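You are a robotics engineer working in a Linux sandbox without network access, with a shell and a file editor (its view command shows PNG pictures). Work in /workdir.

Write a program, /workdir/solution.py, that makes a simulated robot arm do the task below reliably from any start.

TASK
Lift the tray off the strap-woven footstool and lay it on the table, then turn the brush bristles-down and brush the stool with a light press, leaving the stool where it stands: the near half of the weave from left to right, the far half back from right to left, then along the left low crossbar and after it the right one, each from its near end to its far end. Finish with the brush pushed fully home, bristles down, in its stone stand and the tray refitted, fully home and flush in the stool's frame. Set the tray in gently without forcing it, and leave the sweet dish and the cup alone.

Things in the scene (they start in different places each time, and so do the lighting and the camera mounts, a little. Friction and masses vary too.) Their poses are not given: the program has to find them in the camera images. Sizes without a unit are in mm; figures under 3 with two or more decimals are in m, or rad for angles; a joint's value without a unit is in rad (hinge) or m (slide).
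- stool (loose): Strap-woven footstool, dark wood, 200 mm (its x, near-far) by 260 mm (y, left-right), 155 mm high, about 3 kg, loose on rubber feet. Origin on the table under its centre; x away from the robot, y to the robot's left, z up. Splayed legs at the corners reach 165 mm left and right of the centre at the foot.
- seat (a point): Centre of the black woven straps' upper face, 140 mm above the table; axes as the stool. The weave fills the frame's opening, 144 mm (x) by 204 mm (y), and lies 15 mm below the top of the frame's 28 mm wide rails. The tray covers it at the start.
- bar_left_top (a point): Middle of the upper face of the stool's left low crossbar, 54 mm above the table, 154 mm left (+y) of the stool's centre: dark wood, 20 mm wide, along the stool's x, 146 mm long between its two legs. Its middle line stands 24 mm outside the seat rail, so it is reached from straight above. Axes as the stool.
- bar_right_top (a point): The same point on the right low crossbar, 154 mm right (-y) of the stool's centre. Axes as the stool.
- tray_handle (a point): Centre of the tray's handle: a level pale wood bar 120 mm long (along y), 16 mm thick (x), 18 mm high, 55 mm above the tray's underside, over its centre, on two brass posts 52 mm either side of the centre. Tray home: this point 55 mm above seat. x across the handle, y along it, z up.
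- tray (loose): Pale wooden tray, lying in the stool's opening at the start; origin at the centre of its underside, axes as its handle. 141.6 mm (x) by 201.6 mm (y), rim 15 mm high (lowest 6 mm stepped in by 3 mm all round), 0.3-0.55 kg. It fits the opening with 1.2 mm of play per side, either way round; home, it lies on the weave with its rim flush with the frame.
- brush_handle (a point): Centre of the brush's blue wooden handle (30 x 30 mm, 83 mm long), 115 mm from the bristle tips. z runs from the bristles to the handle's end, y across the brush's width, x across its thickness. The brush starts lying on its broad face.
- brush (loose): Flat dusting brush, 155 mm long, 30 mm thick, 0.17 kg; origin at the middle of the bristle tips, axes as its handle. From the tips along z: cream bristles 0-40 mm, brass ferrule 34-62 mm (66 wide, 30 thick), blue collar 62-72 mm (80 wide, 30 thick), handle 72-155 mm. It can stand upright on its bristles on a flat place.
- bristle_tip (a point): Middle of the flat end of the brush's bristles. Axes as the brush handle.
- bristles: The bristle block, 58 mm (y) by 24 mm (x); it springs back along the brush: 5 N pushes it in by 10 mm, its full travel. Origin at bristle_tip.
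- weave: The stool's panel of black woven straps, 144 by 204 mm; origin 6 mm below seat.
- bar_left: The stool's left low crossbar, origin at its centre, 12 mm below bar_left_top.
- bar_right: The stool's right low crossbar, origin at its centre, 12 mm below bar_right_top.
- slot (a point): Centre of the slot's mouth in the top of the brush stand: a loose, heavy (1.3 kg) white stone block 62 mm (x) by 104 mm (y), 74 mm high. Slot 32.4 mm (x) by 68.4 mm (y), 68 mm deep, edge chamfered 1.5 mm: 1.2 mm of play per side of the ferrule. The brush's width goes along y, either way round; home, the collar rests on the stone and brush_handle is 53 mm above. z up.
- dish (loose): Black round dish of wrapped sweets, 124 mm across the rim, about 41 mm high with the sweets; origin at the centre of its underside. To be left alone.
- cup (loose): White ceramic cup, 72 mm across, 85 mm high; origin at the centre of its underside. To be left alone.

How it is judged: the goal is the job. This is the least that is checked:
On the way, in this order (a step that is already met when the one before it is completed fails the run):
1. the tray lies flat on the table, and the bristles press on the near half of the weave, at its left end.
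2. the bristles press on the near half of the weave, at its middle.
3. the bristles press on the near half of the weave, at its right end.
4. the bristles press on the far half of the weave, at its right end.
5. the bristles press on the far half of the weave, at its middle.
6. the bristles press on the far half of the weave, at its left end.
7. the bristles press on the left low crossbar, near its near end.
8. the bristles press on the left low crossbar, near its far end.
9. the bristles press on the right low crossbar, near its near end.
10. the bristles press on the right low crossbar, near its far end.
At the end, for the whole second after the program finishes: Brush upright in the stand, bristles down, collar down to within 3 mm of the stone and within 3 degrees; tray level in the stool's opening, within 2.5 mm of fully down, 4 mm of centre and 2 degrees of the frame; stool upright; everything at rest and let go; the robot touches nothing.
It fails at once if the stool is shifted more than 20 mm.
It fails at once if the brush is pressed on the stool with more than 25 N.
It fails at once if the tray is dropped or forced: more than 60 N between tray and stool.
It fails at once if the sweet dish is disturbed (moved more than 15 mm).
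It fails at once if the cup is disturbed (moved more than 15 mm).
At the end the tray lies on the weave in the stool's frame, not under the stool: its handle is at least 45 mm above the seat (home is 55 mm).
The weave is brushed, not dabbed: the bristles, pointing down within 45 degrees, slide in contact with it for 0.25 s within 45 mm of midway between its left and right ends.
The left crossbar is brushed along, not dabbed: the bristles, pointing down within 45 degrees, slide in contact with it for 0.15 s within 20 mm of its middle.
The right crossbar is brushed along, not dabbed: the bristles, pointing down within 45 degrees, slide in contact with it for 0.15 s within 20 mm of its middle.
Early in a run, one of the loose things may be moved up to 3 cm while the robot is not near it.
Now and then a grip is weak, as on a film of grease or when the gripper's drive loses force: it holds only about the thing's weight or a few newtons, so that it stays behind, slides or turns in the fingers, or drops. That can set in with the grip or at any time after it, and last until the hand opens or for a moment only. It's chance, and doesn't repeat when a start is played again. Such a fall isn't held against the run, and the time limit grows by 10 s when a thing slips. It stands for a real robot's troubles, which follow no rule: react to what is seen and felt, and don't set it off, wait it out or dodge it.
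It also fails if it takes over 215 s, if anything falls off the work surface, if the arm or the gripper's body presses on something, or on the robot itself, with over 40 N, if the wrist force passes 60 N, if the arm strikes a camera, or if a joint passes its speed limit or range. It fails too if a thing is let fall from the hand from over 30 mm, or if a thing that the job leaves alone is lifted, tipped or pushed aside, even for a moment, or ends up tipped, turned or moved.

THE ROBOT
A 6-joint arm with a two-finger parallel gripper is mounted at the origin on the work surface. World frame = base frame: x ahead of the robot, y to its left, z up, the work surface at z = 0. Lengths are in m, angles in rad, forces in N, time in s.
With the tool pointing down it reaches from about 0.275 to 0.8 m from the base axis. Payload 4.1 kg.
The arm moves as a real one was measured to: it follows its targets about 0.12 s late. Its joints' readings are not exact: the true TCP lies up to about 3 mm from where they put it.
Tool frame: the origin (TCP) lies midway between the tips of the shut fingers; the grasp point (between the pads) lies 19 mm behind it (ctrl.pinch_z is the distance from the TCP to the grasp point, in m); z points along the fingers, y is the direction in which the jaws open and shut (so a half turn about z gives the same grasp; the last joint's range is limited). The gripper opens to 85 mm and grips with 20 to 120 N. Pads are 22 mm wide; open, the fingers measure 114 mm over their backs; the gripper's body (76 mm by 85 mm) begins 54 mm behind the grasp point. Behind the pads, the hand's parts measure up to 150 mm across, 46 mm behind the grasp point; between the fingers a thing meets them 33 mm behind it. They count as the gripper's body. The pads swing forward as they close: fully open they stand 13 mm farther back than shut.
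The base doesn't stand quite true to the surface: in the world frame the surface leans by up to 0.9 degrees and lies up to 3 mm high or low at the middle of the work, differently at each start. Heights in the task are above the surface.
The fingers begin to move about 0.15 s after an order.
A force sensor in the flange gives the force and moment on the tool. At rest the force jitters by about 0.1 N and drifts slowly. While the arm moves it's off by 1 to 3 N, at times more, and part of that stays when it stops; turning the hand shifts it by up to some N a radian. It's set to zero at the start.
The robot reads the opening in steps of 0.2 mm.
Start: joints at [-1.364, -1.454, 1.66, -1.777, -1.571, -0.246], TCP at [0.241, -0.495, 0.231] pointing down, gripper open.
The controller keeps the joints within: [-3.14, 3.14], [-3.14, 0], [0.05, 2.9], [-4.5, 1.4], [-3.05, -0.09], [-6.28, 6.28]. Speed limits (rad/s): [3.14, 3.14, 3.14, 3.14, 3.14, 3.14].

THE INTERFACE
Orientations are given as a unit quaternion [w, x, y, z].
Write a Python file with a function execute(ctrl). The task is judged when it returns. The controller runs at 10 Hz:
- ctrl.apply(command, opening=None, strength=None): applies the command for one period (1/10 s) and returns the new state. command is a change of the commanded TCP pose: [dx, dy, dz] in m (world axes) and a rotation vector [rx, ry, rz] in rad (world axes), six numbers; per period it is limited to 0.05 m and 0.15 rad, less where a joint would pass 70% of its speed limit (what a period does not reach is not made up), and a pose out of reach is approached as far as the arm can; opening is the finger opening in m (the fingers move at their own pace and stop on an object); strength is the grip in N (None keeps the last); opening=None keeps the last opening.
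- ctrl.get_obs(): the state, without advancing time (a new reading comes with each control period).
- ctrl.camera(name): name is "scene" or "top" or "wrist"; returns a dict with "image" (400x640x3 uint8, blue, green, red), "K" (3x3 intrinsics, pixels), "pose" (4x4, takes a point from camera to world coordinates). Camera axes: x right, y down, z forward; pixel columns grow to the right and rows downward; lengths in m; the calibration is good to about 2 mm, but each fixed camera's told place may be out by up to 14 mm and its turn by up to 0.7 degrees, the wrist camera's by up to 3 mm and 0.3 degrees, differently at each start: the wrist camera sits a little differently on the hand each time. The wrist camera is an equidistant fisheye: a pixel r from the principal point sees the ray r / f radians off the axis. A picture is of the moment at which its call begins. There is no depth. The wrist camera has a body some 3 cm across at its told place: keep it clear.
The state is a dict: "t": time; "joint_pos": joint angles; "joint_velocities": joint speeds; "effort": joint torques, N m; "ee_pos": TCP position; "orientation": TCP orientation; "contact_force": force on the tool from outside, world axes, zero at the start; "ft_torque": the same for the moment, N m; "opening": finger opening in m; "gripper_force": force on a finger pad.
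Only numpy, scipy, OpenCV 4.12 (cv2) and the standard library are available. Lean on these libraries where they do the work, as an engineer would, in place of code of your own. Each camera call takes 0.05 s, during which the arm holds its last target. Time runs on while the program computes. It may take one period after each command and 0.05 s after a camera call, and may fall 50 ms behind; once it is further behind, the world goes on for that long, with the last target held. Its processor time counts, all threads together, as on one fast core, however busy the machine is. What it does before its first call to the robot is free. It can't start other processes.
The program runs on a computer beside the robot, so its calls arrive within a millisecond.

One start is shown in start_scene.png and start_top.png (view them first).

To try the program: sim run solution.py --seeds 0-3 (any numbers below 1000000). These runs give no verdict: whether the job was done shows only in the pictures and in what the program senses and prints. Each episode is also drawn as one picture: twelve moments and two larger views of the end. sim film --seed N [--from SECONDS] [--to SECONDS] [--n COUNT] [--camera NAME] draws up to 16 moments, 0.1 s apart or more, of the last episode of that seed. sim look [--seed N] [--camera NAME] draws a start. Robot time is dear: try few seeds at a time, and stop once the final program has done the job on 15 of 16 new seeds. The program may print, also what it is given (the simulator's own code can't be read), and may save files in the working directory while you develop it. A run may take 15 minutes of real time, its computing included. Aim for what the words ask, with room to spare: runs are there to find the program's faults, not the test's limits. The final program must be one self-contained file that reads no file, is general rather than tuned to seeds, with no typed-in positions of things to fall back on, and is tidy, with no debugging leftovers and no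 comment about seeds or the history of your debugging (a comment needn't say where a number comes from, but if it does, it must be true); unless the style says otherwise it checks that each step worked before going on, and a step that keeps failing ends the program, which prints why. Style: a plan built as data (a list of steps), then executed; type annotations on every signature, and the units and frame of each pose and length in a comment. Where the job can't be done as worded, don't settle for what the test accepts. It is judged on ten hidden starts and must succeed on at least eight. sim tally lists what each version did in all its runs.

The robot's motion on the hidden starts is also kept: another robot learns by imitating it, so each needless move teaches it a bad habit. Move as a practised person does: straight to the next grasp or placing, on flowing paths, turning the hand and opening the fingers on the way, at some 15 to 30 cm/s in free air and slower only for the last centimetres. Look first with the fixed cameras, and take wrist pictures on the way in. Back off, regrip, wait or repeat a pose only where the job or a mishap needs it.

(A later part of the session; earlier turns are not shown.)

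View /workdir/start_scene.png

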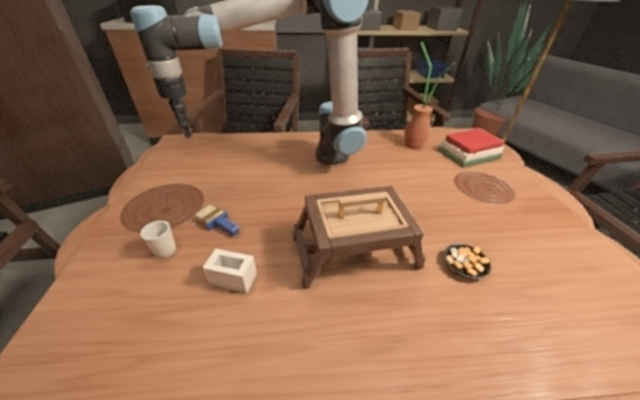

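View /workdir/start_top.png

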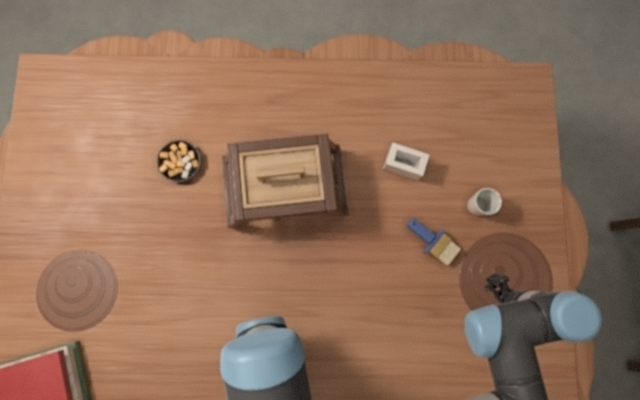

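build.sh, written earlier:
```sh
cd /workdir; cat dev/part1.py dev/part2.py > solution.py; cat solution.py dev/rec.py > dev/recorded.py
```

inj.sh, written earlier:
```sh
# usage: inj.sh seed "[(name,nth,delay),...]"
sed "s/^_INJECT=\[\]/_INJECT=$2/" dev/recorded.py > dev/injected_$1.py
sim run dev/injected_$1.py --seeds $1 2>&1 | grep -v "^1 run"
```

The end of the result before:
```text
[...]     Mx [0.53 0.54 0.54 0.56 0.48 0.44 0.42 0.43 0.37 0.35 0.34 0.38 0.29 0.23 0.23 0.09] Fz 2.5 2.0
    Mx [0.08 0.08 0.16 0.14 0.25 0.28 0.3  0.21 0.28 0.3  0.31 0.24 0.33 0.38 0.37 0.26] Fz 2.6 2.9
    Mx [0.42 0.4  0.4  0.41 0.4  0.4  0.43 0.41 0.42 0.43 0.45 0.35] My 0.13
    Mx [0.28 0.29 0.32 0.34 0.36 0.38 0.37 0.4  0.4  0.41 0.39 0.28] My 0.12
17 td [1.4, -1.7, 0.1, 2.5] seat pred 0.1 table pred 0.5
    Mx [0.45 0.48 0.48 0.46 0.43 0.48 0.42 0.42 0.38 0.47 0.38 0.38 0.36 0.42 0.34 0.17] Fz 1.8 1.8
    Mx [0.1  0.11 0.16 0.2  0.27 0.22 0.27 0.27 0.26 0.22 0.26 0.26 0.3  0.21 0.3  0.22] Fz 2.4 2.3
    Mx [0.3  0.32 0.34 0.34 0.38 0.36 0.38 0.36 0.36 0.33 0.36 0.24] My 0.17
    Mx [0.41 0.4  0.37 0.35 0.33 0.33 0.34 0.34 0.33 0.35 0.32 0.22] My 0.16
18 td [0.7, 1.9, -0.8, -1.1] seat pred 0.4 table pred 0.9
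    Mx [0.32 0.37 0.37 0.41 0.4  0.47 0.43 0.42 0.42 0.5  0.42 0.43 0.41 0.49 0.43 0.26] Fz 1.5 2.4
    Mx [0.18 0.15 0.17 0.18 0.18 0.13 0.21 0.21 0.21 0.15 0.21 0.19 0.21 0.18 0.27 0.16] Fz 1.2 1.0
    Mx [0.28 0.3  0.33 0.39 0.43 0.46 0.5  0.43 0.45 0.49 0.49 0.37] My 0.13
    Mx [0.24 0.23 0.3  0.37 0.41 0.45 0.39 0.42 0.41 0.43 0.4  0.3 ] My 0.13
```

```bash
cd /workdir && PYTHONPATH=dev python3 - <<'E'
from ed import F
f=F('dev/part2.py')
f.rep("""            higher = plane_height(self.touches, np.array(place), 0.15)
            return lambda: scene.stool.steady_pose @ shift(*place, height + higher) @ turn(z=-np.pi / 2)
""","""            height += slope @ place + plane_height(self.touches, np.array(place), 0.15)
            return lambda: scene.stool.steady_pose @ shift(*place, height) @ turn(z=-np.pi / 2)
""")
f.rep("""        arm, scene = self.arm, self.scene

        def tips_at(""","""        arm, scene = self.arm, self.scene
        # The stool leans with the table, and the tray lying there shows by how much (rad, stool's axes).
        slope = np.clip(-(inv(scene.stool.steady_pose) @ scene.tray.pose)[:2, 2], -0.016, 0.016)

        def tips_at(""")
f.rep("for x in (-0.02, 0.02) for y in (-0.05, 0, 0.05)]","for x in (-0.035, 0.035) for y in (-0.04, 0, 0.04)]")
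f.rep("""        self.doubt_seat = False              # the tray has been tried there already
""","""        self.caught = False                  # the last thing to be put home would not go in
""")
f.rep("if self.doubt_seat:","if self.caught:")
f.rep("self.watched, self.doubt_seat = None, True","self.watched = None")
f.rep("""        correction = np.eye(4)
        for _ in range(3):""","""        correction, self.committed, self.caught = np.eye(4), True, False
        for _ in range(3):""")
f.rep("""            self.committed = True
            arm.lower(""","""            arm.lower(""")
f.rep("""            caught = arm.lead = shift""","""            clear = arm.lead = shift""")
f.rep("(arm.lead - caught)","(arm.lead - clear)")
f.rep("""        self.rise(socket.mouth + 0.02 - short)
""","""        self.rise(socket.mouth + 0.02 - short)
        self.committed, self.caught = False, True
""")
f.save()
E
sh dev/build.sh; sh dev/inj.sh 15 "[('touch_down',2,2.9,4),('touch_down',0,-9,0),('approach',3,0.9,2)]"
```

```text
seed 15: ran (60.24 s, 0.84 s of it while the program computed)
  peaks (forces smoothed over 0.04 s; joint_speed as a share of its limit): {'wrist_N': 20.67, 'joint_speed': 0.55}
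  printed:
    26.3 s, brush the right crossbar: the brush has left the fingers
    38.6 s, put the brush in its stand: the brush has left the fingers
    Done in 58.9 s.
    /workdir/runs/r019.pkl end t=58.9
seed 15 drawn, picture: /workdir/pics/film_40_15.png
```

```bash
cd /workdir && python3 dev/show.py 19 24 50 e | cut -c1-110 | grep -v "rise\|await\|> hold\|tray_home\|! "; python3 dev/t27.py 19 | head -3;  python3 - <<'E'
import sys;sys.path.insert(0,'dev')
from tools import *
r=load(19);print([e[1] for e in r['ev'] if e[2]=='<' and e[3]=='locate'])
E
sim film --seed 15 --from 25.5 --to 48 --n 16 --camera scene
```

```text
24.17 < touch_down (np.float64(-4.372907825719429e-06), array([ 0.55634833, -0.9792935 , 
25.52 INJECT touch_down 2
25.67 INJECT touch_down 2
25.77 INJECT touch_down 2
25.87 INJECT touch_down 2
26.22 > brush_along
26.22 > travel
26.32 > lose
26.32 > find_again brush
26.72 > travel
27.72 > travel
28.57 > locate brush
28.57 < locate True
28.57 > take_brush
28.57 > choose_brush_grasp
28.57 < choose_brush_grasp (array([[ 7.07106781e-01,  8.65956056e-17, -7.07106781e-01,        -1
28.57 > take brush 0.03 60.0
28.57 > approach brush
28.57 > travel
30.77 > close_on brush 0.03 60.0
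31.68 > brush_along
31.68 > travel
33.48 > touch_down 2.7
35.08 < touch_down (np.float64(0.0005588677766927355), array([ 0.14209329, -1.07552688, -
37.08 > approach stand
37.08 > travel
37.98 INJECT approach 3
38.12 INJECT approach 3
38.58 > lose
38.58 > find_again brush
38.98 > travel
39.98 > travel
40.83 > locate brush
40.83 < locate True
40.83 > take_brush
40.83 > choose_brush_grasp
40.83 < choose_brush_grasp (array([[ 7.07106781e-01,  8.65956056e-17, -7.07106781e-01,        -1
40.83 > take brush 0.03 60.0
40.83 > approach brush
40.83 > travel
42.99 > close_on brush 0.03 60.0
43.99 > approach stand
43.99 > travel
45.84 > insert
45.84 > lower
48.74 < lower True
48.74 > let_go
48.74 > open_fingers
49.09 < open_fingers brush
49.49 > take_tray
49.49 > take tray 0.016 50.0
49.49 > approach tray
49.49 > travel
19 td [2.4, 0.7, -0.0, 0.6] seat pred -1.6 table pred -2.4
    Mx [0.65 0.63 0.62 0.62 0.61 0.58 0.55 0.57 0.62 0.55 0.57 0.56 0.63 0.57 0.58 0.39] Fz 2.4 3.0
    Mx [0.18 0.17 0.17 0.21 0.16 0.23 0.22 0.25 0.17 0.22 0.25 0.25 0.17 0.26 0.29 0.21] Fz 2.5 2.4
[62, 86]
picture: /workdir/pics/part_2_15.png
```

View /workdir/pics/part_2_15.png

```bash
cd /workdir && python3 dev/pv.py 19 62 66 86 90
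```

View /workdir/pics/z.png

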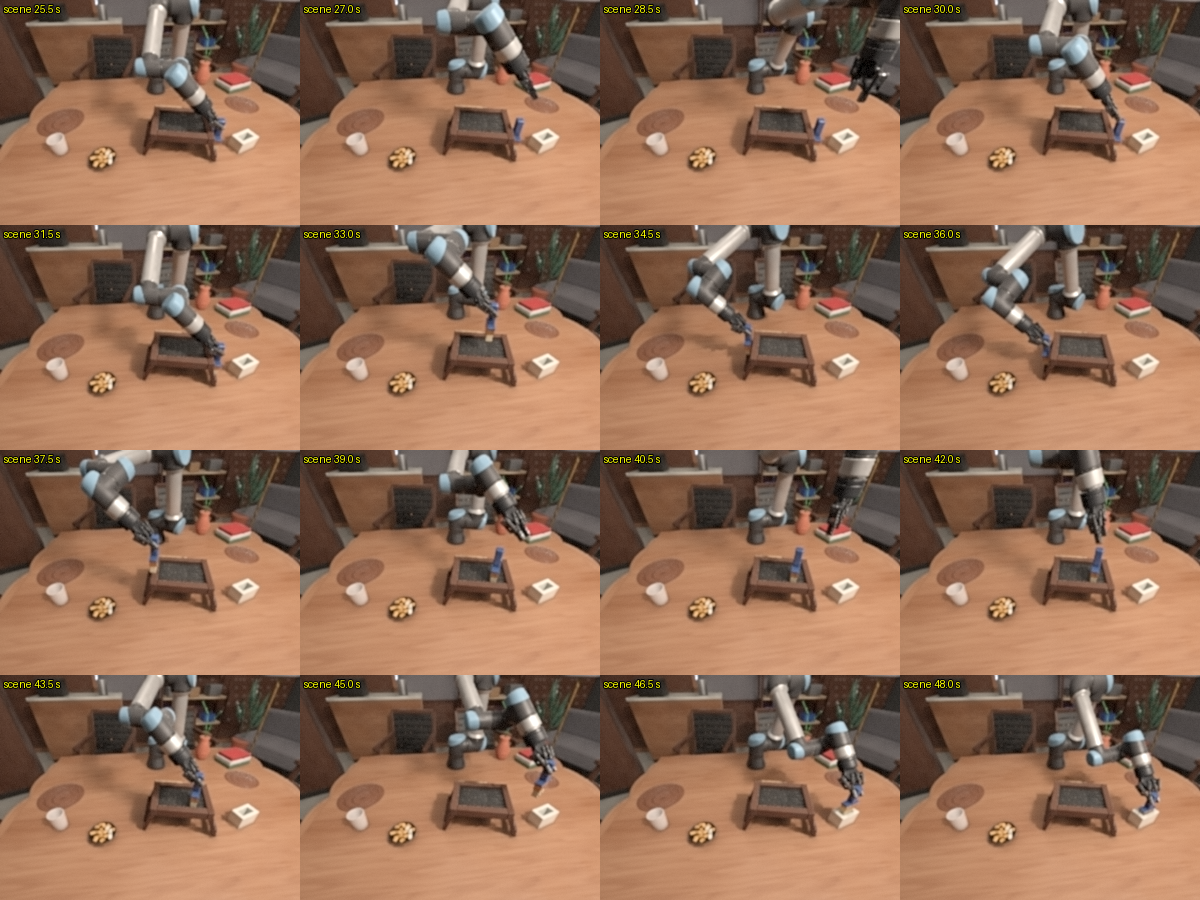

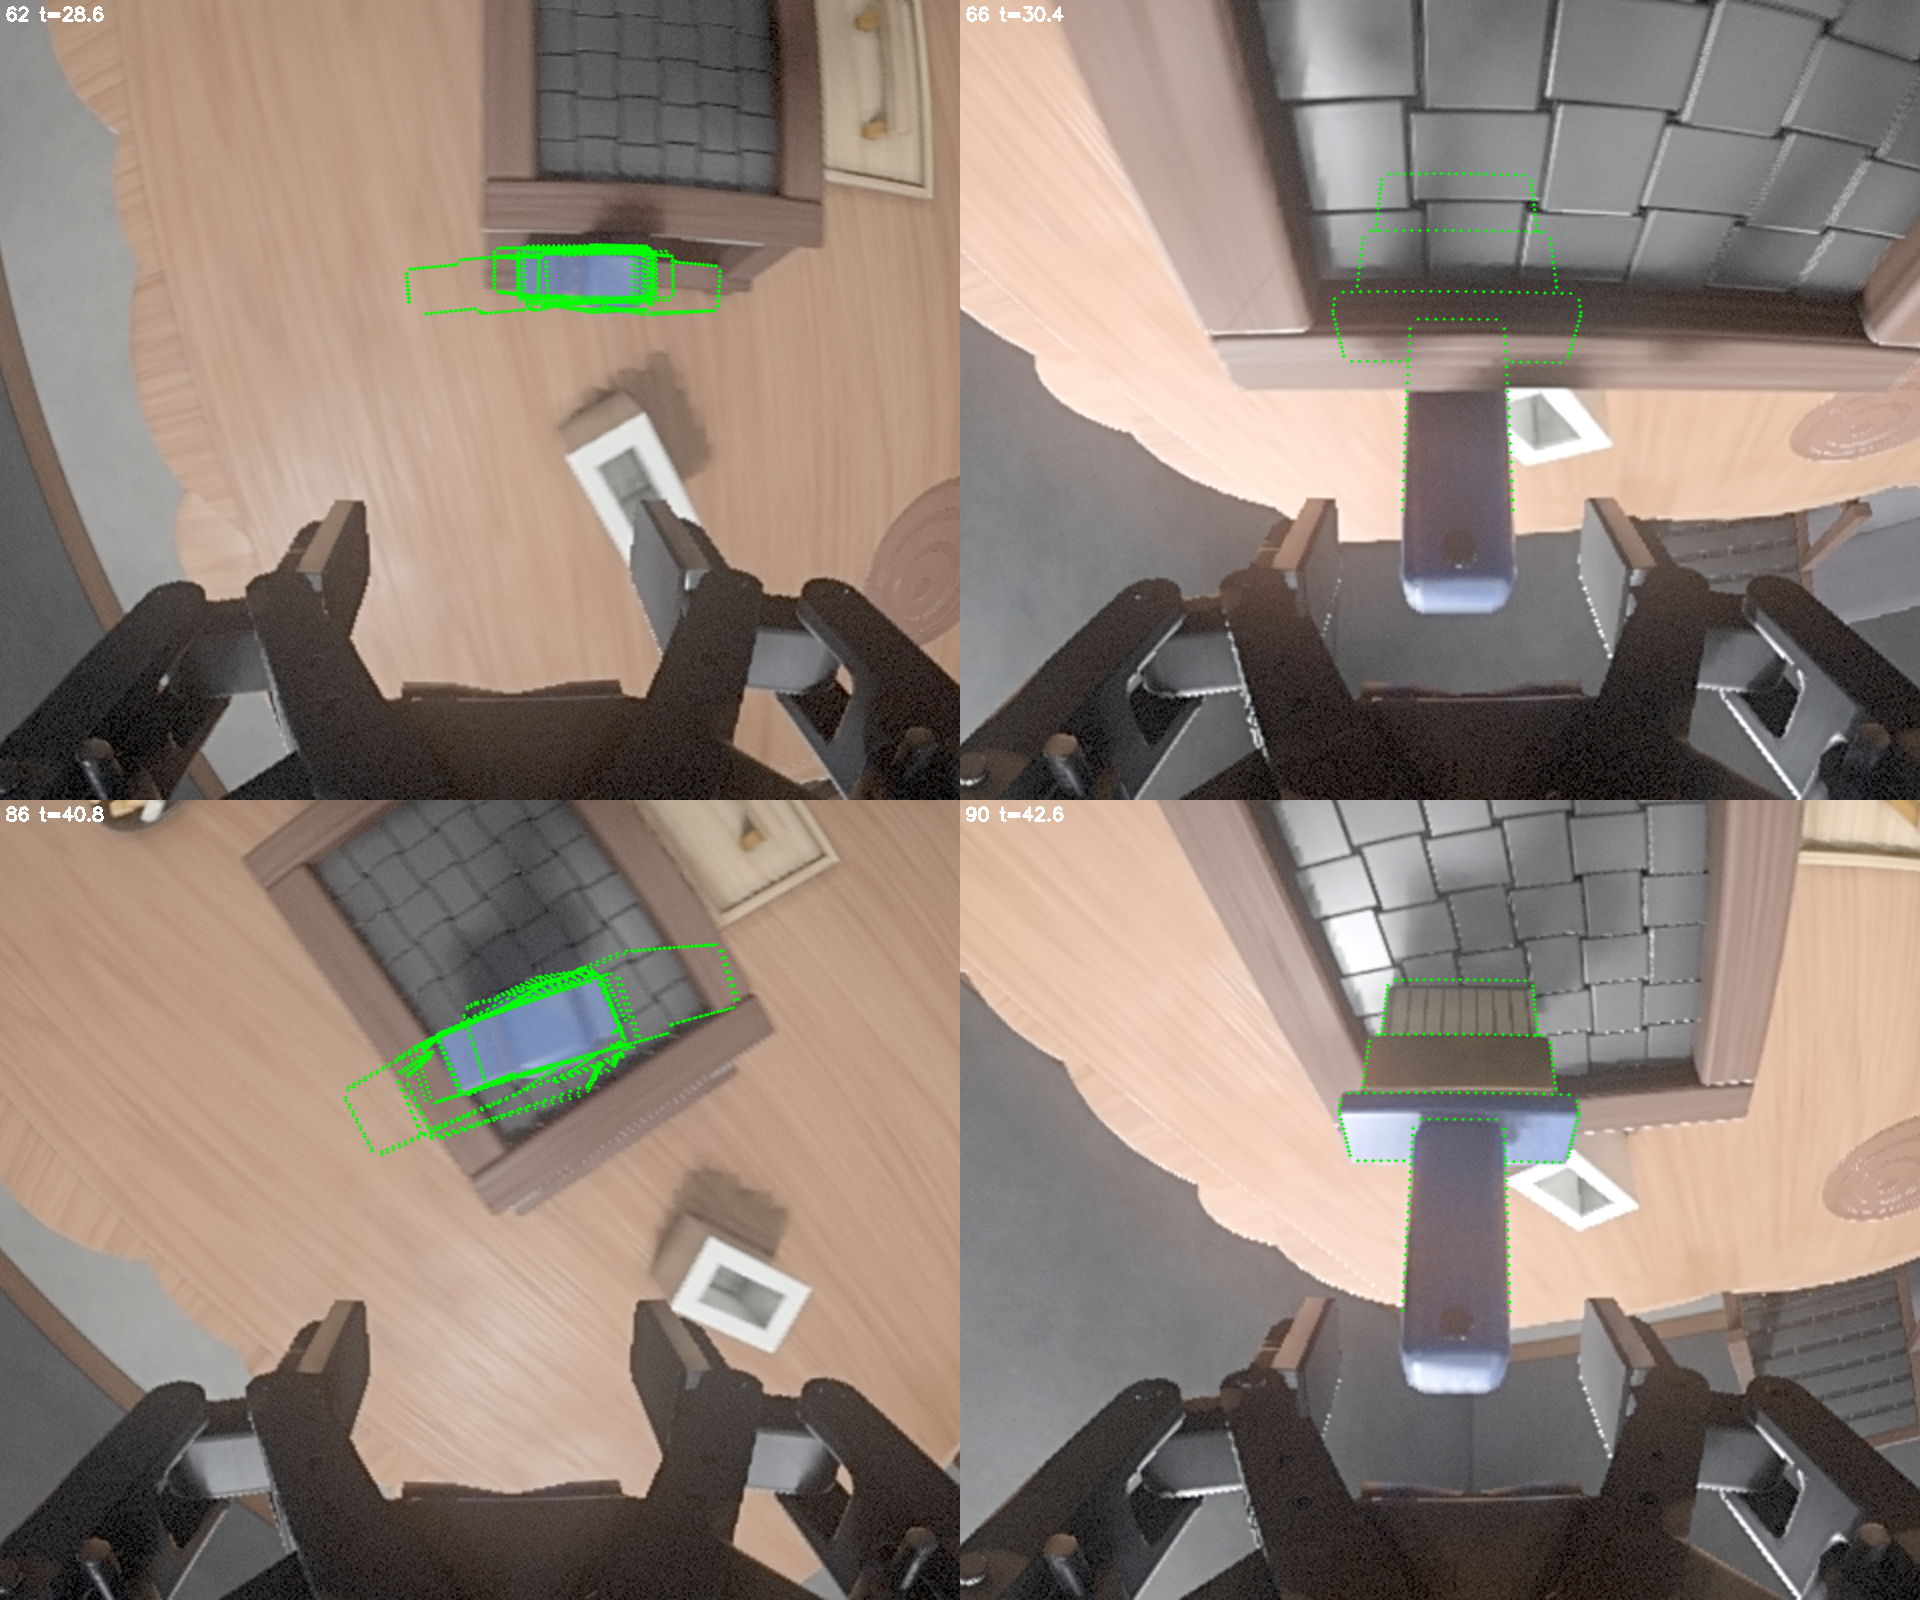

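```bash
cd /workdir && python3 - <<'E'
import pickle,numpy as np
for i in range(4):
    d=pickle.load(open('data/start_%02d.pkl'%i,'rb'))
    print({k:np.round(v['pose'][:3,3],2) for k,v in d.items() if isinstance(v,dict) and 'pose' in v})
E
sed -n '/^# -* what the robot knows/,$p' solution.py | sed -n 1,330p
```

```bash
cd /workdir && sed -n '/^class Robot/,$p' solution.py | sed -n 1,400p; awk 'length>115' solution.py; python3 -m pyflakes solution.py 2>&1 | head; wc -l solution.py
```

```text
{'scene': array([ 1.08, -0.19,  0.64]), 'top': array([ 0.31, -0.13,  1.28]), 'wrist': array([ 0.28, -0.56,  0.37]), 'top2': array([ 0.31, -0.13,  1.28])}
{'scene': array([ 1.08, -0.16,  0.62]), 'top': array([ 0.32, -0.09,  1.26]), 'wrist': array([ 0.28, -0.56,  0.37]), 'top2': array([ 0.32, -0.09,  1.26])}
{'scene': array([ 1.05, -0.16,  0.63]), 'top': array([ 0.3 , -0.14,  1.26]), 'wrist': array([ 0.28, -0.56,  0.37]), 'top2': array([ 0.3 , -0.14,  1.26])}
{'scene': array([ 1.06, -0.15,  0.63]), 'top': array([ 0.32, -0.13,  1.29]), 'wrist': array([ 0.28, -0.56,  0.37]), 'top2': array([ 0.32, -0.13,  1.29])}
# ---------------------------------------------------------------- what the robot knows

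ROOM = 0.03  # kept from other things on the way


@dataclass(eq=False)
class Thing:
    name: str
    shape: Shape
    pose: Pose
    sighted: float = -np.inf  # time of the last good fit in a wrist picture
    askew: bool = False       # not resting the way its shape describes
    lost: bool = False        # has left the hand: pose is only where that happened

    @property
    def steady_pose(self) -> Pose:
        """The pose, turned about the middle of its upper face to stand level unless it is askew."""
        if self.askew:
            return self.pose
        top = self.pose @ inv(self.shape.rest) @ shift(z=self.shape.height)
        return (shift(*top[:3, 3]) @ turn(z=np.arctan2(top[1, 0], top[0, 0]))
                @ shift(z=-self.shape.height) @ self.shape.rest)

    @property
    def loose_shape(self) -> Shape:
        """The shape to look for when it may lie anyhow."""
        return OUTLINED_BRUSH if self.shape is BRUSH else self.shape

    def found_at(self, pose: Pose) -> None:
        """Take a pose in any attitude, and tell from it whether the thing rests flat on the table."""
        if self.shape is BRUSH and pose[2, 0] < -0.5:
            pose = pose @ turn(z=np.pi)
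        base = pose @ inv(self.shape.rest)
        self.pose, self.lost, self.askew = pose, False, bool(tilt(base) > 0.07 or base[2, 3] > 0.016)


def misfit(shape: Shape, first: Pose, second: Pose) -> float:
    """The farthest (m) that any point of a thing lies from itself at two poses."""
    return float(norm(carry(first, shape.skin) - carry(second, shape.skin)).max())


class Scene:
    """The things' poses, kept up to date from the cameras."""

    def __init__(self, arm: Arm) -> None:
        self.arm = arm
        self.mount_error = np.eye(4)  # of the wrist camera, tool frame
        self.mount = np.eye(4)        # the wrist camera's pose in the tool frame
        self.top_error = np.zeros(3)  # of the top camera's place, world
        self.stool_from_top: Pose | None = None  # where the top camera last had the bare stool
        self.held: Thing | None = None
        self.grip = np.eye(4)         # pose of the held thing in the tool frame
        top, wrist = self.view('top'), self.view('wrist')
        self.tray = Thing('tray', SEATED_TRAY, self.find(SEATED_TRAY, top, 'tray on the stool'))
        self.stool = Thing('stool', STOOL, self.tray.pose @ shift(z=-SEAT))
        self.brush = Thing('brush', BRUSH, self.find(BRUSH, top, 'brush'))
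        self.dish = Thing('dish', DISH, self.find(DISH, top, 'dish'))
        self.stand, self.cup = self.find_white_things(top)
        self.things = [self.stool, self.tray, self.brush, self.stand, self.cup, self.dish]
        self.calibrate(wrist)

    def view(self, name: str) -> View:
        self.arm.state = self.arm.ctrl.get_obs()
        shot, tcp = self.arm.ctrl.camera(name), self.arm.tcp
        if name == 'top':
            return View(shot['image'], shot['K'], shift(*-self.top_error) @ shot['pose'], False)
        pose = tcp @ inv(self.mount_error) @ inv(tcp) @ shot['pose']
        screens = [(hand_boxes(self.arm.state['opening']), tcp)]
        if self.held:
            self.held.pose = tcp @ self.grip
            screens.append((self.held.shape.solid + [[-0.002], [0.002]], self.held.pose))
        return View(shot['image'], shot['K'], pose, True, screens)

    def calibrate(self, wrist: View) -> None:
        """Correct the wrist camera by where it sees the open pads, then the top one by the brush."""
        tcp = self.arm.tcp
        pads = fit_edges(PADS, tcp, [replace(wrist, screens=[])], np.repeat([0.003, 1e-5], 3), (10, 6, 4, 2))
        self.mount_error = inv(tcp) @ pads.pose
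        self.mount = inv(pads.pose) @ wrist.pose
        from_top = self.brush.pose[:3, 3]
        if self.sight(self.brush, replace(wrist, pose=tcp @ self.mount)):
            self.top_error = (from_top - self.brush.pose[:3, 3]) * [1, 1, 0]
            for thing in self.things:
                if thing is not self.brush:
                    thing.pose = shift(*-self.top_error) @ thing.pose

    @staticmethod
    def search_everywhere(shape: Shape, view: View) -> Pose:
        """The best match in front of the robot, to about a centimetre."""
        yaws = np.arange(-shape.period / 2, shape.period / 2, 0.26) if shape.period else [0.0]
        cell = 0.016 if shape.height > 0.1 else 0.009
        return search_table(shape, view, shift(x=0.5) @ shape.rest, (0.3, 0.65), yaws, cell)[0]

    @staticmethod
    def search_near(shape: Shape, view: View, pose: Pose, reach: float = 0.02) -> tuple[Pose, float]:
        yaws = np.linspace(-0.2, 0.2, 7) if shape.period else [0.0]
        cell = 0.006 if shape.bounds[0, 1, 1] > 0.1 else 0.003
        return search_table(shape, view, pose, (reach, reach), yaws, cell)

    def find(self, shape: Shape, view: View, name: str) -> Pose:
        pose, score = self.search_near(shape, view, self.search_everywhere(shape, view))
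        if score < 0.3:
            raise Trouble(f"the top camera does not show the {name}")
        return pose

    def find_white_things(self, view: View) -> tuple[Thing, Thing]:
        """The stand and the cup: the two best white matches, told apart by shape."""
        first = self.search_everywhere(STAND, view)
        second = self.search_everywhere(STAND, replace(view, screens=[(STAND.bounds * 1.4, first)]))
        pairs = [(self.search_near(STAND, view, a), self.search_near(CUP, view, b))
                 for a, b in ((first, second), (second, first))]
        stand, cup = max(pairs, key=lambda pair: pair[0][1] + pair[1][1])
        if min(stand[1], cup[1]) < 0.3:
            raise Trouble("the top camera does not show the stand and the cup")
        return Thing('stand', STAND, stand[0]), Thing('cup', CUP, cup[0])

    def look_from_top(self, *things: Thing) -> None:
        """Take note of those things that the top camera shows to have been moved."""
        view = self.view('top')
        for thing in things:
            pose, score = self.search_near(thing.shape, view, thing.steady_pose, 0.042)
            if thing is self.stool:
                self.follow_stool(fit_edges(STOOL, pose, [view], np.array([0.01, 0.01, 1e-4, 1e-4, 1e-4, 0.1]),
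                                            (4, 3, 2, 2)))
            elif score > 0.45 and norm((pose - thing.pose)[:3, 3]) > 0.008:
                thing.pose = pose

    def follow_stool(self, fit: Fit) -> None:
        """Move the stool by the change between two top pictures, in which that camera's errors cancel."""
        if fit.good and self.stool_from_top is None:
            self.stool_from_top = fit.pose
        elif fit.good and misfit(STOOL, fit.pose, self.stool_from_top) > 0.004:
            self.stool.pose = self.stool.steady_pose @ inv(self.stool_from_top) @ fit.pose
            self.stool_from_top = fit.pose

    def screened(self, view: View, thing: Thing) -> View:
        """The view, with the things that may hide this one as screens."""
        result = copy(view)
        result.screens = view.screens[:1 if thing is self.held else None]
        if thing is not self.stool and thing.shape is not SEATED_TRAY:
            result.screens += [(other.shape.solid, other.steady_pose)
                               for other in (self.stool, self.stand) if other is not thing]
        return result

    def sight(self, thing: Thing, view: View) -> bool:
        """Update a resting thing from a wrist picture; False if the picture does not settle it."""
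        if thing.askew:
            return self.sight_loose(thing, view, 0.5)
        view, shape, guess = self.screened(view, thing), thing.shape, thing.steady_pose
        if unit(view.eye - guess[:3, 3] - shape.height * UP)[2] < 0.5:  # too flat a view to trust
            return False
        to_own_axes = np.abs(shape.rest[:3, :3].T)
        height_doubt = 1e-4 if thing is self.stool else 0.004  # the stool's is known from the tray
        doubt = np.r_[to_own_axes @ [0.01, 0.01, height_doubt], to_own_axes @ [0.006, 0.006, 0.1]]
        fit = fit_edges(shape, guess, [view], doubt, (6, 4, 4, 3, 2))
        tracked = (fit.seen >= 40 and fit.agreed > 0.45 and self.arm.time - thing.sighted < 1.0
                   and misfit(shape, fit.pose, guess) < 0.006)
        if not tracked:  # edges alone can be mistaken for their neighbours: ask the colours too
            if view.shows(carry(guess, shape.edges.points[::5])).mean() < 0.3:
                return False
            found, score = self.search_near(shape, view, guess, 0.045)
            away = unit((found[:3, 3] - view.eye) * [1, 1, 0])
            for offset in (0, 0.008, -0.008) if score > 0.3 else ():
                moved = fit_edges(shape, shift(*offset * away) @ found, [view], doubt)
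                fit = moved if moved.clarity > fit.clarity + 0.03 else fit
                if fit.good and misfit(shape, fit.pose, moved.pose) < 0.003:
                    break
            if not fit.good:
                return False
        thing.pose, thing.sighted = fit.pose, self.arm.time
        if shape is SEATED_TRAY:
            self.stool.pose = thing.steady_pose @ shift(z=-SEAT)
        return True

    def sight_loose(self, thing: Thing, view: View, agreed: float) -> bool:
        """The same for a thing in any attitude, if that share of its edges is found."""
        fit = fit_edges(thing.loose_shape, thing.pose, [self.screened(view, thing)], np.repeat([0.004, 0.04], 3))
        if fit.seen < 40 or fit.agreed < agreed:
            return False
        thing.found_at(fit.pose)
        thing.sighted = self.arm.time
        return True

    def measure_grip(self, view: View, shape: Shape) -> Fit:
        """Fit the held thing in a wrist picture; the fit's pose is in the tool frame."""
        tcp = view.screens[0][1]
        expected, view = tcp @ self.grip, self.screened(view, self.held)
        # Between the pads a thing can only slide, and turn about the direction they shut in.
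        shut = np.abs(self.grip[1, :3]) > 0.7
        doubt = np.r_[np.where(shut, 0.0003, 0.003), np.where(shut, 0.03, 0.003)]
        fit = fit_edges(shape, expected, [view], doubt, (5, 3, 2))
        if not fit.good and fit.seen > 60:
            steps = np.array([(0, 0, slide, *angle * shut) for slide in np.arange(-0.03, 0.021, 0.0025)
                              for angle in np.arange(-0.9, 0.9, 0.035)])
            poses = expected @ screws(steps, (inv(self.grip) @ shift(z=-PINCH))[:3, 3])
            loose = np.r_[np.where(shut, 0.0003, 0.008), np.where(shut, 0.12, 0.003)]
            for index in np.argsort(-edge_support(shape, poses, expected, view))[:4]:
                moved = fit_edges(shape, poses[index], [view], loose, (6, 4, 3, 2))
                if moved.good and moved.agreed > fit.agreed + 0.15:
                    fit = moved
                    break
        return replace(fit, pose=inv(tcp) @ fit.pose)

    def locate(self, thing: Thing, views: Sequence[View], near: Array) -> bool:
        """Find a thing lying anyhow near a world point, from wrist pictures taken apart."""
        shape, views = thing.shape, [self.screened(view, thing) for view in views]
        blobs = [find_blob(shape, view, near, 0.3) for view in views]
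        if not all(blobs):
            return False
        sights = [unit(blob.rays[blob.inside].mean(0)) for blob in blobs]
        across = [np.eye(3) - np.outer(sight, sight) for sight in sights]
        centre = np.linalg.solve(sum(across), sum(a @ blob.eye for a, blob in zip(across, blobs)))
        centre[2] = np.clip(centre[2], 0.01, 0.27)
        pivot = shape.solid[shape.tinted].mean((0, 1))
        lying = displaced(shape.rest, -shape.rest[:3, 3])
        attitudes = [turn(z=yaw) @ lying for yaw in np.arange(0, shape.period, np.pi / 2)]
        attitudes += [np.eye(4), turn(z=np.pi / 2)] if thing is self.brush else []
        starts = [thing.pose, *(shift(*centre) @ attitude @ shift(*-pivot) for attitude in attitudes)]
        results = []
        for start in starts:
            pose = hunt(shape, blobs, start, pivot)
            for _ in range(2):
                fit = fit_edges(thing.loose_shape, pose, views, np.repeat([0.005, 0.08], 3), (5, 4, 3, 2))
                pose = fit.pose
            overlap = np.mean([blob.overlap(shape, pose[None])[0] for blob in blobs])
            unsupported = max(abs(self.height_above_support(thing, pose)) - 0.006, 0)
            results.append((overlap + fit.clarity - 20 * unsupported, pose))
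        score, pose = max(results, key=lambda result: result[0])
        if score > 1.1:
            thing.found_at(pose)
        return not thing.lost

    def height_above_support(self, thing: Thing, pose: Pose) -> float:
        """How far (m) a thing at pose is from the table and the other things; negative if it is in them."""
        points = carry(pose, thing.shape.skin)
        return min(points[:, 2].min() - self.table_height(pose[:2, 3]),
                   *(distance_to_boxes(carry(inv(other.steady_pose), points), other.shape.solid).min()
                     for other in self.things if other is not thing))

    def clearance(self, tcps: Array, opening: float, grip: Pose | None, ignore: Thing | None) -> Array:
        """For TCP poses (n, 4, 4), the room (m) round the hand, and round ignore if held at grip."""
        spheres = hand_spheres(opening)
        if grip is not None:
            spheres = np.vstack([spheres, np.pad(carry(grip, ignore.shape.skin), ((0, 0), (0, 1)))])
        centres = carry(tcps, spheres[:, :3])
        room = centres[..., 2].copy()
        for thing in self.things:
            if thing is not ignore:
                local = carry(inv(thing.pose), centres)
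                near = distance_to_boxes(local, thing.shape.bounds) - spheres[:, 3] < ROOM
                room[near] = np.minimum(room[near], distance_to_boxes(local[near], thing.shape.solid))
        return np.minimum((room - spheres[:, 3]).min(-1), ROOM)

    def room_round(self, points: Array, ignore: Thing) -> Array:
        """Distance (m) from sets of world points (..., n, 3) to the other things' bounds."""
        return np.min([distance_to_boxes(carry(inv(thing.pose), points), thing.shape.bounds).min(-1)
                       for thing in self.things if thing is not ignore], axis=0)

    def table_height(self, place: Array) -> float:
        """World z of the table at a world (x, y), from the things that rest on it."""
        feet = np.array([(thing.steady_pose @ inv(thing.shape.rest))[:3, 3] for thing in self.things
                         if thing is self.stool or thing.sighted > -np.inf
                         and not (thing is self.held or thing.askew or thing.lost)])
        return plane_height(feet, place, 0.4)


def swing(start: Pose, goal: Pose, last_joint: float) -> tuple[Callable[[Array], Array], float]:
    """A turn of the hand, as attitudes (n, 4, 4) for shares of the way, and its size (rad).

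    It is a yaw, the way round that keeps the last joint in range, and a tilt on top of that.
    """
    def angle_between(a: Array, b: Array) -> float:
        return float(np.angle(complex(*b[:2]) * complex(*a[:2]).conjugate()))

    yaw = angle_between(start[:3, 1], goal[:3, 1])
    wound = last_joint + angle_between(start[:3, 3], goal[:3, 3]) - yaw
    yaw += 2 * np.pi * np.sign(wound) * (abs(wound) > 5.2)
    lean = gap(start, turn(z=-yaw) @ goal)[1]

    def attitudes(shares: Array) -> Array:
        turns = Rotation.from_rotvec(np.outer(shares, yaw * UP)) * Rotation.from_rotvec(np.outer(shares, lean))
        poses = np.tile(np.eye(4), (len(shares), 1, 1))
        poses[:, :3, :3] = turns.as_matrix() @ start[:3, :3]
        return poses

    return attitudes, float(norm(yaw * UP + lean))


def plan_route(scene: Scene, goal: Pose) -> Array:
    """Lead poses, one a period, along the shortest arch to the goal that leaves room."""
    arm = scene.arm
    start, end = arm.lead[:3, 3], goal[:3, 3]
    attitudes, angle = swing(arm.lead, goal, arm.state['joint_pos'][5])
    arches = [np.array([start, end])]
    for rise, early, late in itertools.product((0, 0.02, 0.045, 0.08, 0.12, 0.17, 0.24), (0, 0.3, 0.6), (0.7, 1)):
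        arch = start + np.outer([0, early, late, 1], end - start)
        arch[1:3, 2] = max(start[2], end[2]) + rise
        arches.append(arch)
    best_cost, best = np.inf, goal[None]
    for arch in sorted(arches, key=lambda points: norm(np.diff(points, axis=0)).sum()):
        covered = np.r_[0, np.cumsum(norm(np.diff(arch, axis=0)) + 1e-9)]
        if covered[-1] >= best_cost:
            break
        periods = max(1, round(max(covered[-1] / FAST, angle / TURN_RATE) / PERIOD))
        shares = np.linspace(0, 1, periods + 1)
        poses = attitudes(shares)
        poses[:, :3, 3] = np.transpose([np.interp(shares * covered[-1], covered, axis) for axis in arch.T])
        rounded = poses.copy()
        rounded[:, :3, 3] = convolve1d(poses[:, :3, 3], np.array([1, 2, 2, 2, 1]) / 8, axis=0, mode='nearest')
        clearance = scene.clearance(rounded, arm.opening or arm.state['opening'],
                                    scene.grip if scene.held else None, scene.held)
        cost = covered[-1] + 0.4 * ((1 - clearance / ROOM) ** 3).sum()
        if cost < best_cost:
            best_cost, best = cost, poses[1:]
    return best


# ---------------------------------------------------------------- skills

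PINCH = 0.0187                   # from the TCP back to the grasp point
BRUSH_LENGTH, GRIP_HEIGHT = 0.155, 0.128  # from the bristle tips
TRAY_GRIP, BRUSH_GRIP = 50.0, 60.0  # N
BRISTLE_STIFFNESS = 500.0        # N/m
PRESS = 2.7                      # on the bristles while brushing, N
SLIP = 0.006                     # movement in the fingers that counts as a slip
LEANS = np.radians([45, 50, 55])  # of the hand from the brush's axis, good for brushing, best first
TRAY_GRASP = shift(z=0.033) @ turn(z=-np.pi / 2) @ turn(x=np.pi)  # TCP in the tray's frame


def brush_grasp(lean: float, offset: float) -> Pose:
```

```text
class Robot:
    """The skills the plan is made of. Each checks its own result and raises Trouble if it failed."""

    def __init__(self, ctrl: Any) -> None:
        self.arm = Arm(ctrl)
        self.scene = Scene(self.arm)
        self.arm.after_tick = self.watch
        self.watched: Thing | None = None    # looked at on the way
        self.picture: View | None = None     # taken, but not yet searched for it
        self.picture_time = -np.inf
        self.taken_from = np.eye(4)          # the held thing's pose when it was gripped
        self.first_grip = np.eye(4)          # and its pose in the tool frame then
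        self.width = 0.0                     # of the held thing between the pads
        self.shifted = False                 # it has moved in the fingers
        self.slipping = False                # so much or so often that the grip is not to be trusted
        self.misses = 0                      # pictures in a row that should have shown it and did not
        self.committed = False               # it is about to be put down, slipping or not
        self.pressing = False                # the bristles are pushed in or out of sight
        self.seat = shift(z=SEAT)            # the tray's home, in the frame of the stool's steady pose
        self.caught = False                  # the last thing to be put home would not go in
        self.touches = np.zeros((0, 3))      # stool (x, y), and how much higher it felt than it looked

    # ---- watching

    def watch(self) -> None:
        """Runs after each control period: feels the grip, and looks about twice a second."""
        arm, scene = self.arm, self.scene
        if scene.held and arm.state['opening'] < self.width - 0.006:
            self.lose()
        if scene.held and arm.state['gripper_force'] < arm.strength / 3 and not self.slipping:
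            self.distrust_grip(f"the grip on the {scene.held.name} has gone weak")
        if self.picture:
            picture, self.picture = self.picture, None
            if self.watched:
                scene.sight(self.watched, picture)
        elif (self.watched or scene.held) and arm.time - self.picture_time > 0.39:
            self.picture, self.picture_time = scene.view('wrist'), arm.time
            if scene.held:
                self.check_grip(self.picture)

    def lose(self) -> None:
        thing, self.scene.held = self.scene.held, None
        thing.lost = True
        self.arm.opening = self.width + 0.035
        self.arm.halt(self.arm.tcp)
        raise Trouble(f"the {thing.name} has left the fingers")

    def check_grip(self, view: View) -> None:
        """Follow the held thing in the fingers, and stop if it slips while that can still help."""
        scene, thing = self.scene, self.scene.held
        fit = scene.measure_grip(view, PRESSED_BRUSH if self.pressing else thing.shape)
        grip = fit.pose
        if not fit.good:
            self.misses += fit.seen > 60 and fit.agreed < 0.35
            if self.misses == 2 and thing is scene.brush:
                self.distrust_grip("the brush has turned out of sight in the fingers")
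            return
        self.misses = 0
        if misfit(thing.shape, grip, self.first_grip) < SLIP:
            if not self.pressing:
                scene.grip = displaced(scene.grip, *(0.35 * part for part in gap(scene.grip, grip)))
            return
        first_and_slight = not self.shifted and misfit(thing.shape, grip, self.first_grip) < 3 * SLIP
        scene.grip, self.first_grip, self.shifted = grip, grip, True
        if thing is scene.brush and first_and_slight and not self.pressing:
            return
        self.distrust_grip(f"the {thing.name} slips in the fingers")

    def distrust_grip(self, why: str) -> None:
        """Stop for a fresh grip, unless carrying on is the quickest way to put the thing down."""
        thing, self.slipping = self.scene.held, True
        tray_under_way = thing is self.scene.tray and norm((thing.pose - self.taken_from)[:2, 3]) > 0.02
        if not (self.committed or tray_under_way):
            self.arm.halt(self.arm.commanded)
            raise Trouble(why)

    def await_sighting(self, thing: Thing) -> bool:
        """Whether the watched thing has just been sighted, or is within the next two pictures."""
        for _ in range(9):
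            if self.arm.time - thing.sighted < 1.5:
                return True
            self.arm.tick()
        return False

    # ---- moving

    def holding_at(self, pose: Target) -> Target:
        """The TCP target that brings the held thing to a world pose."""
        return lambda: pose() @ inv(self.scene.grip)

    def travel(self, target: Target) -> None:
        """Flow to a TCP target through free air."""
        goal = target()
        route = plan_route(self.scene, goal)
        for index, pose in enumerate(route, 1):
            self.arm.lead = displaced(pose, *(index / len(route) * part for part in gap(goal, target())))
            self.arm.tick()
            self.arm.bumped()

    def approach(self, thing: Thing, target: Target) -> None:
        """Travel to a TCP target at a thing, sighting it on the way or else from farther back."""
        self.watched = thing
        self.travel(target)
        if self.await_sighting(thing):
            return
        middle = carry(thing.pose, thing.shape.bounds.mean(1))[0]
        in_view = (target() @ self.scene.mount @ shift(0.08, -0.06, 0.38))[:3, 3]
        vantage = shift(*middle - in_view) @ target()
        self.travel(lambda: vantage)
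        if not self.await_sighting(thing):
            thing.lost = thing.shape in (TRAY, BRUSH)
            raise Trouble(f"the wrist camera does not find the {thing.name}")
        self.travel(target)

    def rise(self, height: float) -> None:
        goal = shift(z=height) @ self.arm.lead
        self.arm.glide(lambda: goal, BRISK)

    # ---- taking and letting go

    def hold(self, thing: Thing) -> None:
        """Make sure that the thing is in the hand, in a sound grip."""
        scene = self.scene
        if scene.held is thing and self.slipping:
            self.put_back(thing)
        if thing.lost:
            self.find_again(thing)
        if scene.held is not thing:
            take = self.take_tray if thing is scene.tray else self.take_brush
            take()

    def close_on(self, thing: Thing, tcp: Target, width: float, strength: float) -> None:
        """Shut the fingers, as the hand arrives, on a thing that is width (m) across."""
        arm, scene = self.arm, self.scene
        self.watched = None
        arm.arrive(tcp, 0.004)
        arm.opening, arm.strength = 0.0, strength
        openings, free = deque([np.inf] * 2, 2), arm.wrench
        for _ in range(12):
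            arm.tick()
            now = arm.state['opening']
            if now < width + 0.003 and (arm.state['gripper_force'] > strength / 2 or openings[0] - now < 0.001):
                break
            openings.append(now)
        if abs(arm.state['opening'] - width) > 0.004:
            arm.opening, thing.lost = width + 0.035, thing.shape is not SEATED_TRAY
            raise Trouble(f"the fingers missed the {thing.name}")
        if norm((arm.wrench - free)[:3]) > BUMP or arm.state['gripper_force'] < strength / 3:
            arm.opening = width + 0.03
            arm.wait(SMOOTHING)
            raise Trouble(f"the grip on the {thing.name} is weak or to one side")
        scene.held, scene.grip, self.width = thing, inv(arm.tcp) @ thing.steady_pose, width
        self.shifted = self.slipping = self.committed = self.pressing = False
        self.misses = 0
        fit, self.picture_time = scene.measure_grip(scene.view('wrist'), thing.shape), arm.time
        self.first_grip = scene.grip = fit.pose if fit.good else scene.grip
        self.taken_from = arm.tcp @ scene.grip

    def take(self, thing: Thing, grasp: Pose, width: float, strength: float) -> None:
        """Go to a thing and grip it, with the TCP at grasp in the thing's frame."""
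        arm = self.arm

        def short_by(distance: float) -> Target:
            return lambda: thing.steady_pose @ grasp @ shift(z=-distance)

        arm.opening = width + 0.03
        self.approach(thing, short_by(0.075))
        arm.glide(short_by(0.02), BRISK)
        arm.opening = width + 0.016
        arm.glide(short_by(0), SLOW)
        self.close_on(thing, short_by(0), width, strength)

    def open_fingers(self) -> Thing:
        """Release the held thing where it rests."""
        arm, scene = self.arm, self.scene
        thing, scene.held = scene.held, None
        thing.pose, thing.askew = arm.tcp @ scene.grip, True
        arm.opening, self.watched = self.width + 0.03, None
        for _ in range(10):
            arm.tick()
            if arm.state['opening'] > self.width + 0.006:
                return thing
        raise Trouble("the fingers do not open")

    def let_go(self) -> None:
        """Release the held thing, draw the fingers back, and see how it has come to rest."""
        arm = self.arm
        thing = self.open_fingers()
        away = arm.lead @ shift(z=-0.055)
        arm.glide(lambda: away, BRISK)
        agreed = 0.55 if self.slipping else 0.3  # a sound grip has already told where it is
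        if not self.scene.sight_loose(thing, self.scene.view('wrist'), agreed):
            arm.wait(4)
            thing.lost = not self.scene.sight_loose(thing, self.scene.view('wrist'), agreed)

    def take_tray(self) -> None:
        scene, tray = self.scene, self.scene.tray
        tray.pose = nearest_way_round(tray.pose, scene.stool.pose)
        way_in = np.array([tray.pose @ TRAY_GRASP @ shift(z=-back) for back in (0, 0.04, 0.075)])
        if not comfortable(way_in[0]) or scene.clearance(way_in, 0.046, None, tray).min() < 0:
            tray.lost = True
            raise Trouble("the tray lies where the hand cannot get at it")
        self.take(tray, TRAY_GRASP, 0.016, TRAY_GRIP)
        if tray.shape is SEATED_TRAY:
            tray.shape, self.seat = TRAY, inv(scene.stool.steady_pose) @ self.taken_from
        elif self.taken_from[2, 3] < BAR:
            scene.look_from_top(scene.stool)
        self.rise(0.035)

    def choose_brush_grasp(self) -> tuple[Pose, float]:
        """The roomiest grasp (TCP in the brush's frame) and its lean, favouring those good for brushing."""
        scene, brush = self.scene, self.scene.brush
        options = []
        for way, lean in itertools.product((0, np.pi), [*LEANS, *np.radians([35, 65, 20, 75, 0])]):
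            pose = brush.steady_pose @ turn(z=way)
            grasp = brush_grasp(lean, 0.008 * max(pose[2, 0], 0))
            tcps = np.array([pose @ grasp @ shift(z=-back) for back in (0.02, 0.045, 0.075)])
            if comfortable(tcps[0]):
                in_stand = self.brush_home() @ grasp
                room = [scene.clearance(tcps, 0.05, None, brush).min(),
                        scene.clearance(in_stand[None], 0.03, None, brush)[0]]
                cost = 300 * np.maximum(0.012 - np.array(room), 0) @ [1, 0.3]
                cost += abs(lean - LEANS[0]) + (lean not in LEANS) + 0.2 * norm(gap(self.arm.lead, tcps[0])[1])
                options.append((cost, room[0], turn(z=way) @ grasp, lean))
        _, room, grasp, lean = min(options, key=lambda option: option[0], default=(0, -1, None, 0))
        if room < -0.004:
            brush.lost = True
            raise Trouble("the brush lies where the hand cannot get at it")
        brush.pose = brush.pose @ turn(z=np.pi * (grasp[1, 1] > 0))
        return turn(z=np.pi * (grasp[1, 1] > 0)) @ grasp, lean

    def take_brush(self) -> None:
        grasp, lean = self.choose_brush_grasp()
        self.take(self.scene.brush, grasp, 0.03, BRUSH_GRIP)
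        self.scene.look_from_top(self.scene.stool, self.scene.stand)
        self.rise(0.04)
        if lean not in LEANS:
            self.regrip_brush()

    # ---- mishaps

    def put_back(self, thing: Thing) -> None:
        """Get rid of a grip that has slipped."""
        scene, arm = self.scene, self.arm
        self.committed, self.watched = True, None
        pose = arm.tcp @ scene.grip
        if thing is scene.tray:
            if norm((pose - self.taken_from)[:2, 3]) < 0.03:
                if (pose - self.taken_from)[2, 3] > 0.003:
                    self.insert(lambda: self.taken_from, STOOL_SOCKET)
                self.let_go()
        elif self.misses >= 2:
            self.lay_brush_blind()
        elif tilt(pose) > 0.9 and carry(pose, BRUSH.skin)[:, 2].min() < self.taken_from[2, 3]:
            pads = (arm.tcp @ shift(z=-PINCH))[:3, 3]
            drop = max(pads[2] - (self.taken_from @ shift(z=GRIP_HEIGHT))[2, 3] - 0.016, 0)
            arm.lower([(shift(z=-drop) @ arm.lead, 0.04)], 6)
            self.open_fingers()
            thing.pose, thing.askew = shift(*(thing.pose - self.taken_from)[:2, 3]) @ self.taken_from, False
            away = arm.lead @ shift(z=-0.055)
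            arm.glide(lambda: away, BRISK)
        else:
            self.regrip_brush()

    def lay_brush_blind(self) -> None:
        """Lower a brush whose pose in the hand is unknown until it touches, and leave it there."""
        arm, scene = self.arm, self.scene
        self.rise(max(RAIL + BRUSH_LENGTH - arm.lead[2, 3], 0.01) if arm.lead[2, 3] > 0.15 else 0.01)
        place = self.standing_place()[:3, 3]
        above = displaced(arm.lead, place + min(arm.lead[2, 3] - place[2], BRUSH_LENGTH) * UP - arm.lead[:3, 3])
        self.travel(lambda: above)
        arm.lower([(displaced(above, (place[2] + 0.03 - above[2, 3]) * UP), 0.03)], 3)
        self.let_go()

    def standing_place(self) -> Pose:
        """The nearest pose in which the held brush can stand on its bristles, on the weave or the table."""
        scene = self.scene
        now, stool = self.arm.tcp @ scene.grip, scene.stool.steady_pose
        facing = turn(z=np.arctan2(-now[0, 1], now[1, 1]))
        spots = [(stool @ shift(x, y, SEAT))[:3, 3] for x in (-0.035, 0.035) for y in (-0.04, 0, 0.04)]
        spots += [np.append(place, scene.table_height(place))
                  for place in now[:2, 3] + np.array(list(itertools.product(np.linspace(-0.12, 0.12, 7), repeat=2)))]
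        poses = np.array([shift(*spot) @ facing for spot in spots])
        cost = norm(poses[:, :3, 3] - now[:3, 3])
        for grip in (scene.grip, inv(brush_grasp(LEANS[0], 0))):
            tcps = shift(z=ROOM) @ poses @ inv(grip)
            cost += 20 * (ROOM - scene.clearance(tcps, 0.06, grip, scene.brush))
            cost += [not comfortable(tcp) for tcp in tcps]
        return poses[np.argmin(cost)]

    def regrip_brush(self) -> None:
        """Stand the brush on its bristles, open the fingers, and grip it afresh."""
        arm, scene, brush = self.arm, self.scene, self.scene.brush
        self.committed, self.pressing = True, False
        tips = (arm.tcp @ scene.grip)[:3, 3]
        if scene.room_round(tips[None], brush) < 0.015:
            self.rise(max(RAIL + 0.025 - tips[2], 0.01))
        place = self.standing_place()
        self.travel(self.holding_at(lambda: shift(z=0.03) @ place))
        self.touch_down(lambda: place, 1.5)
        arm.wait(SMOOTHING)
        self.open_fingers()
        grasp = brush_grasp(LEANS[0], 0)
        self.watched = brush
        arm.glide(lambda: brush.pose @ grasp, SLOW)
        arm.wait(SMOOTHING)
        self.close_on(brush, lambda: brush.pose @ grasp, 0.03, BRUSH_GRIP)
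        self.rise(0.04)

    def find_again(self, thing: Thing) -> None:
        """Look for a thing that has left the hand: below where it did, then where the top camera has it."""
        arm, scene = self.arm, self.scene
        self.watched = None
        where = thing.pose[:3, 3]
        self.rise(0.05)
        if thing.sighted > -np.inf and norm((thing.pose - self.taken_from)[:2, 3]) < 0.03:
            thing.pose, thing.askew = self.taken_from, True
            arm.wait(SMOOTHING)
            if scene.sight_loose(thing, scene.view('wrist'), 0.65):
                return
        for _ in range(2):
            above = np.append(unit(where[:2]) * np.clip(norm(where[:2]), 0.36, 0.66), 0.34)
            lookout = shift(*above) @ turn(z=np.arctan2(-arm.lead[0, 1], arm.lead[1, 1]) + np.pi) @ turn(x=np.pi)
            views = []
            for side in (0.08, -0.08):
                self.travel(lambda: lookout @ shift(x=-0.05, y=side))
                arm.wait(2)
                views.append(scene.view('wrist'))
            if scene.locate(thing, views, where * [1, 1, 0.5]):
                return
            where = scene.search_everywhere(thing.shape, scene.view('top'))[:3, 3]
        raise Trouble(f"the {thing.name} is nowhere to be seen")

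    # ---- the tray on the table

    def free_spot(self) -> Pose:
        """A tray pose on the table, clear of the other things, near the stool and the brush."""
        scene = self.scene
        spots = np.array([(x, y, 0) for x in np.arange(0.2, 0.7, 0.01) for y in np.arange(-0.4, 0.4, 0.025)
                          if 0.315 < np.hypot(x, y) < 0.7])
        home = self.tray_home()
        facing = shift(*-home[:3, 3]) @ home
        rim = carry(facing, np.vstack([corners(TRAY_RIM)[::2], edges(TRAY_RIM, 70, 0, TOP, False).points]))
        room = scene.room_round(spots[:, None] + rim, scene.tray)
        way = 3 * norm(spots - home[:3, 3]) + norm(spots - scene.brush.pose[:3, 3])
        spot = spots[np.argmin(way + 30 * np.maximum(0.06 - room, 0))]
        return shift(*spot[:2], scene.table_height(spot[:2])) @ facing

    def lay_tray(self) -> None:
        arm, scene = self.arm, self.scene
        spot = self.free_spot()
        self.travel(self.holding_at(lambda: shift(z=0.04) @ spot))
        arm.glide(self.holding_at(lambda: shift(z=0.007) @ spot), 0.1)
        if not arm.lower([(shift(z=-0.015) @ spot @ inv(scene.grip), CREEP)], 3.5):
            raise Trouble("the tray does not meet the table")
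        self.let_go()
        scene.look_from_top(scene.stool, scene.brush, scene.dish, scene.cup)

    def tray_on_table(self) -> bool:
        scene, tray = self.scene, self.scene.tray
        return bool(tilt(tray.pose) < 0.06 and abs(tray.pose[2, 3]) < 0.02
                    and scene.room_round(carry(tray.pose, TRAY.skin), tray) > 0.02)

    # ---- brushing

    def flange_to_tips(self) -> Array:
        """World vector (m) from the force sensor to the bristle tips."""
        return self.arm.tcp[:3, :3] @ (self.scene.grip[:3, 3] + FLANGE * UP)

    def touch_down(self, face: Target, press: float) -> tuple[float, Array]:
        """Lower the tips on to a face until they press (N).

        Returns how much higher (m) than face it felt, and the wrench as it read in the air.
        """
        arm = self.arm
        begin = len(arm.past)
        arm.glide(self.holding_at(lambda: shift(z=0.018) @ face()), 0.2)
        arm.glide(self.holding_at(lambda: shift(z=0.006) @ face()), SLOW)
        self.pressing = True
        touching, depth = self.holding_at(face)(), 0.004
        for _ in range(4):
            arm.glide(lambda: shift(z=-depth) @ touching, SLOW)
            arm.arrive(lambda: shift(z=-depth) @ touching, 0.001)
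            in_air = [wrench for tcp, wrench in arm.past[begin:] if (tcp - touching)[2, 3] > 0.005]
            free = np.median(in_air[-3:], axis=0) if in_air else arm.past[begin - 1][1]
            felt = upward_force(arm.wrench - free, self.flange_to_tips())
            if 0.6 < felt < 5:
                higher = (arm.tcp - touching)[2, 3] + felt / BRISTLE_STIFFNESS
                arm.lead = shift(z=higher - press / BRISTLE_STIFFNESS) @ touching
                return higher, free
            depth += 0.0035 if felt < 1 else -0.004
        raise Trouble("the bristles do not meet the face they should")

    def brush_along(self, stroke: Stroke) -> None:
        arm, scene = self.arm, self.scene
        # The stool leans with the table, and the tray lying there shows by how much (rad, stool's axes).
        slope = np.clip(-(inv(scene.stool.steady_pose) @ scene.tray.pose)[:2, 2], -0.016, 0.016)

        def tips_at(place: tuple[float, float], height: float) -> Target:
            height += slope @ place + plane_height(self.touches, np.array(place), 0.15)
    mask = cv2.morphologyEx(cv2.morphologyEx(mask, cv2.MORPH_OPEN, np.ones((2, 2))), cv2.MORPH_CLOSE, np.ones((5, 5)))
                  for place in now[:2, 3] + np.array(list(itertools.product(np.linspace(-0.12, 0.12, 7), repeat=2)))]
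solution.py:1353:14: local variable 'scene' is assigned to but never used
1634 solution.py
```

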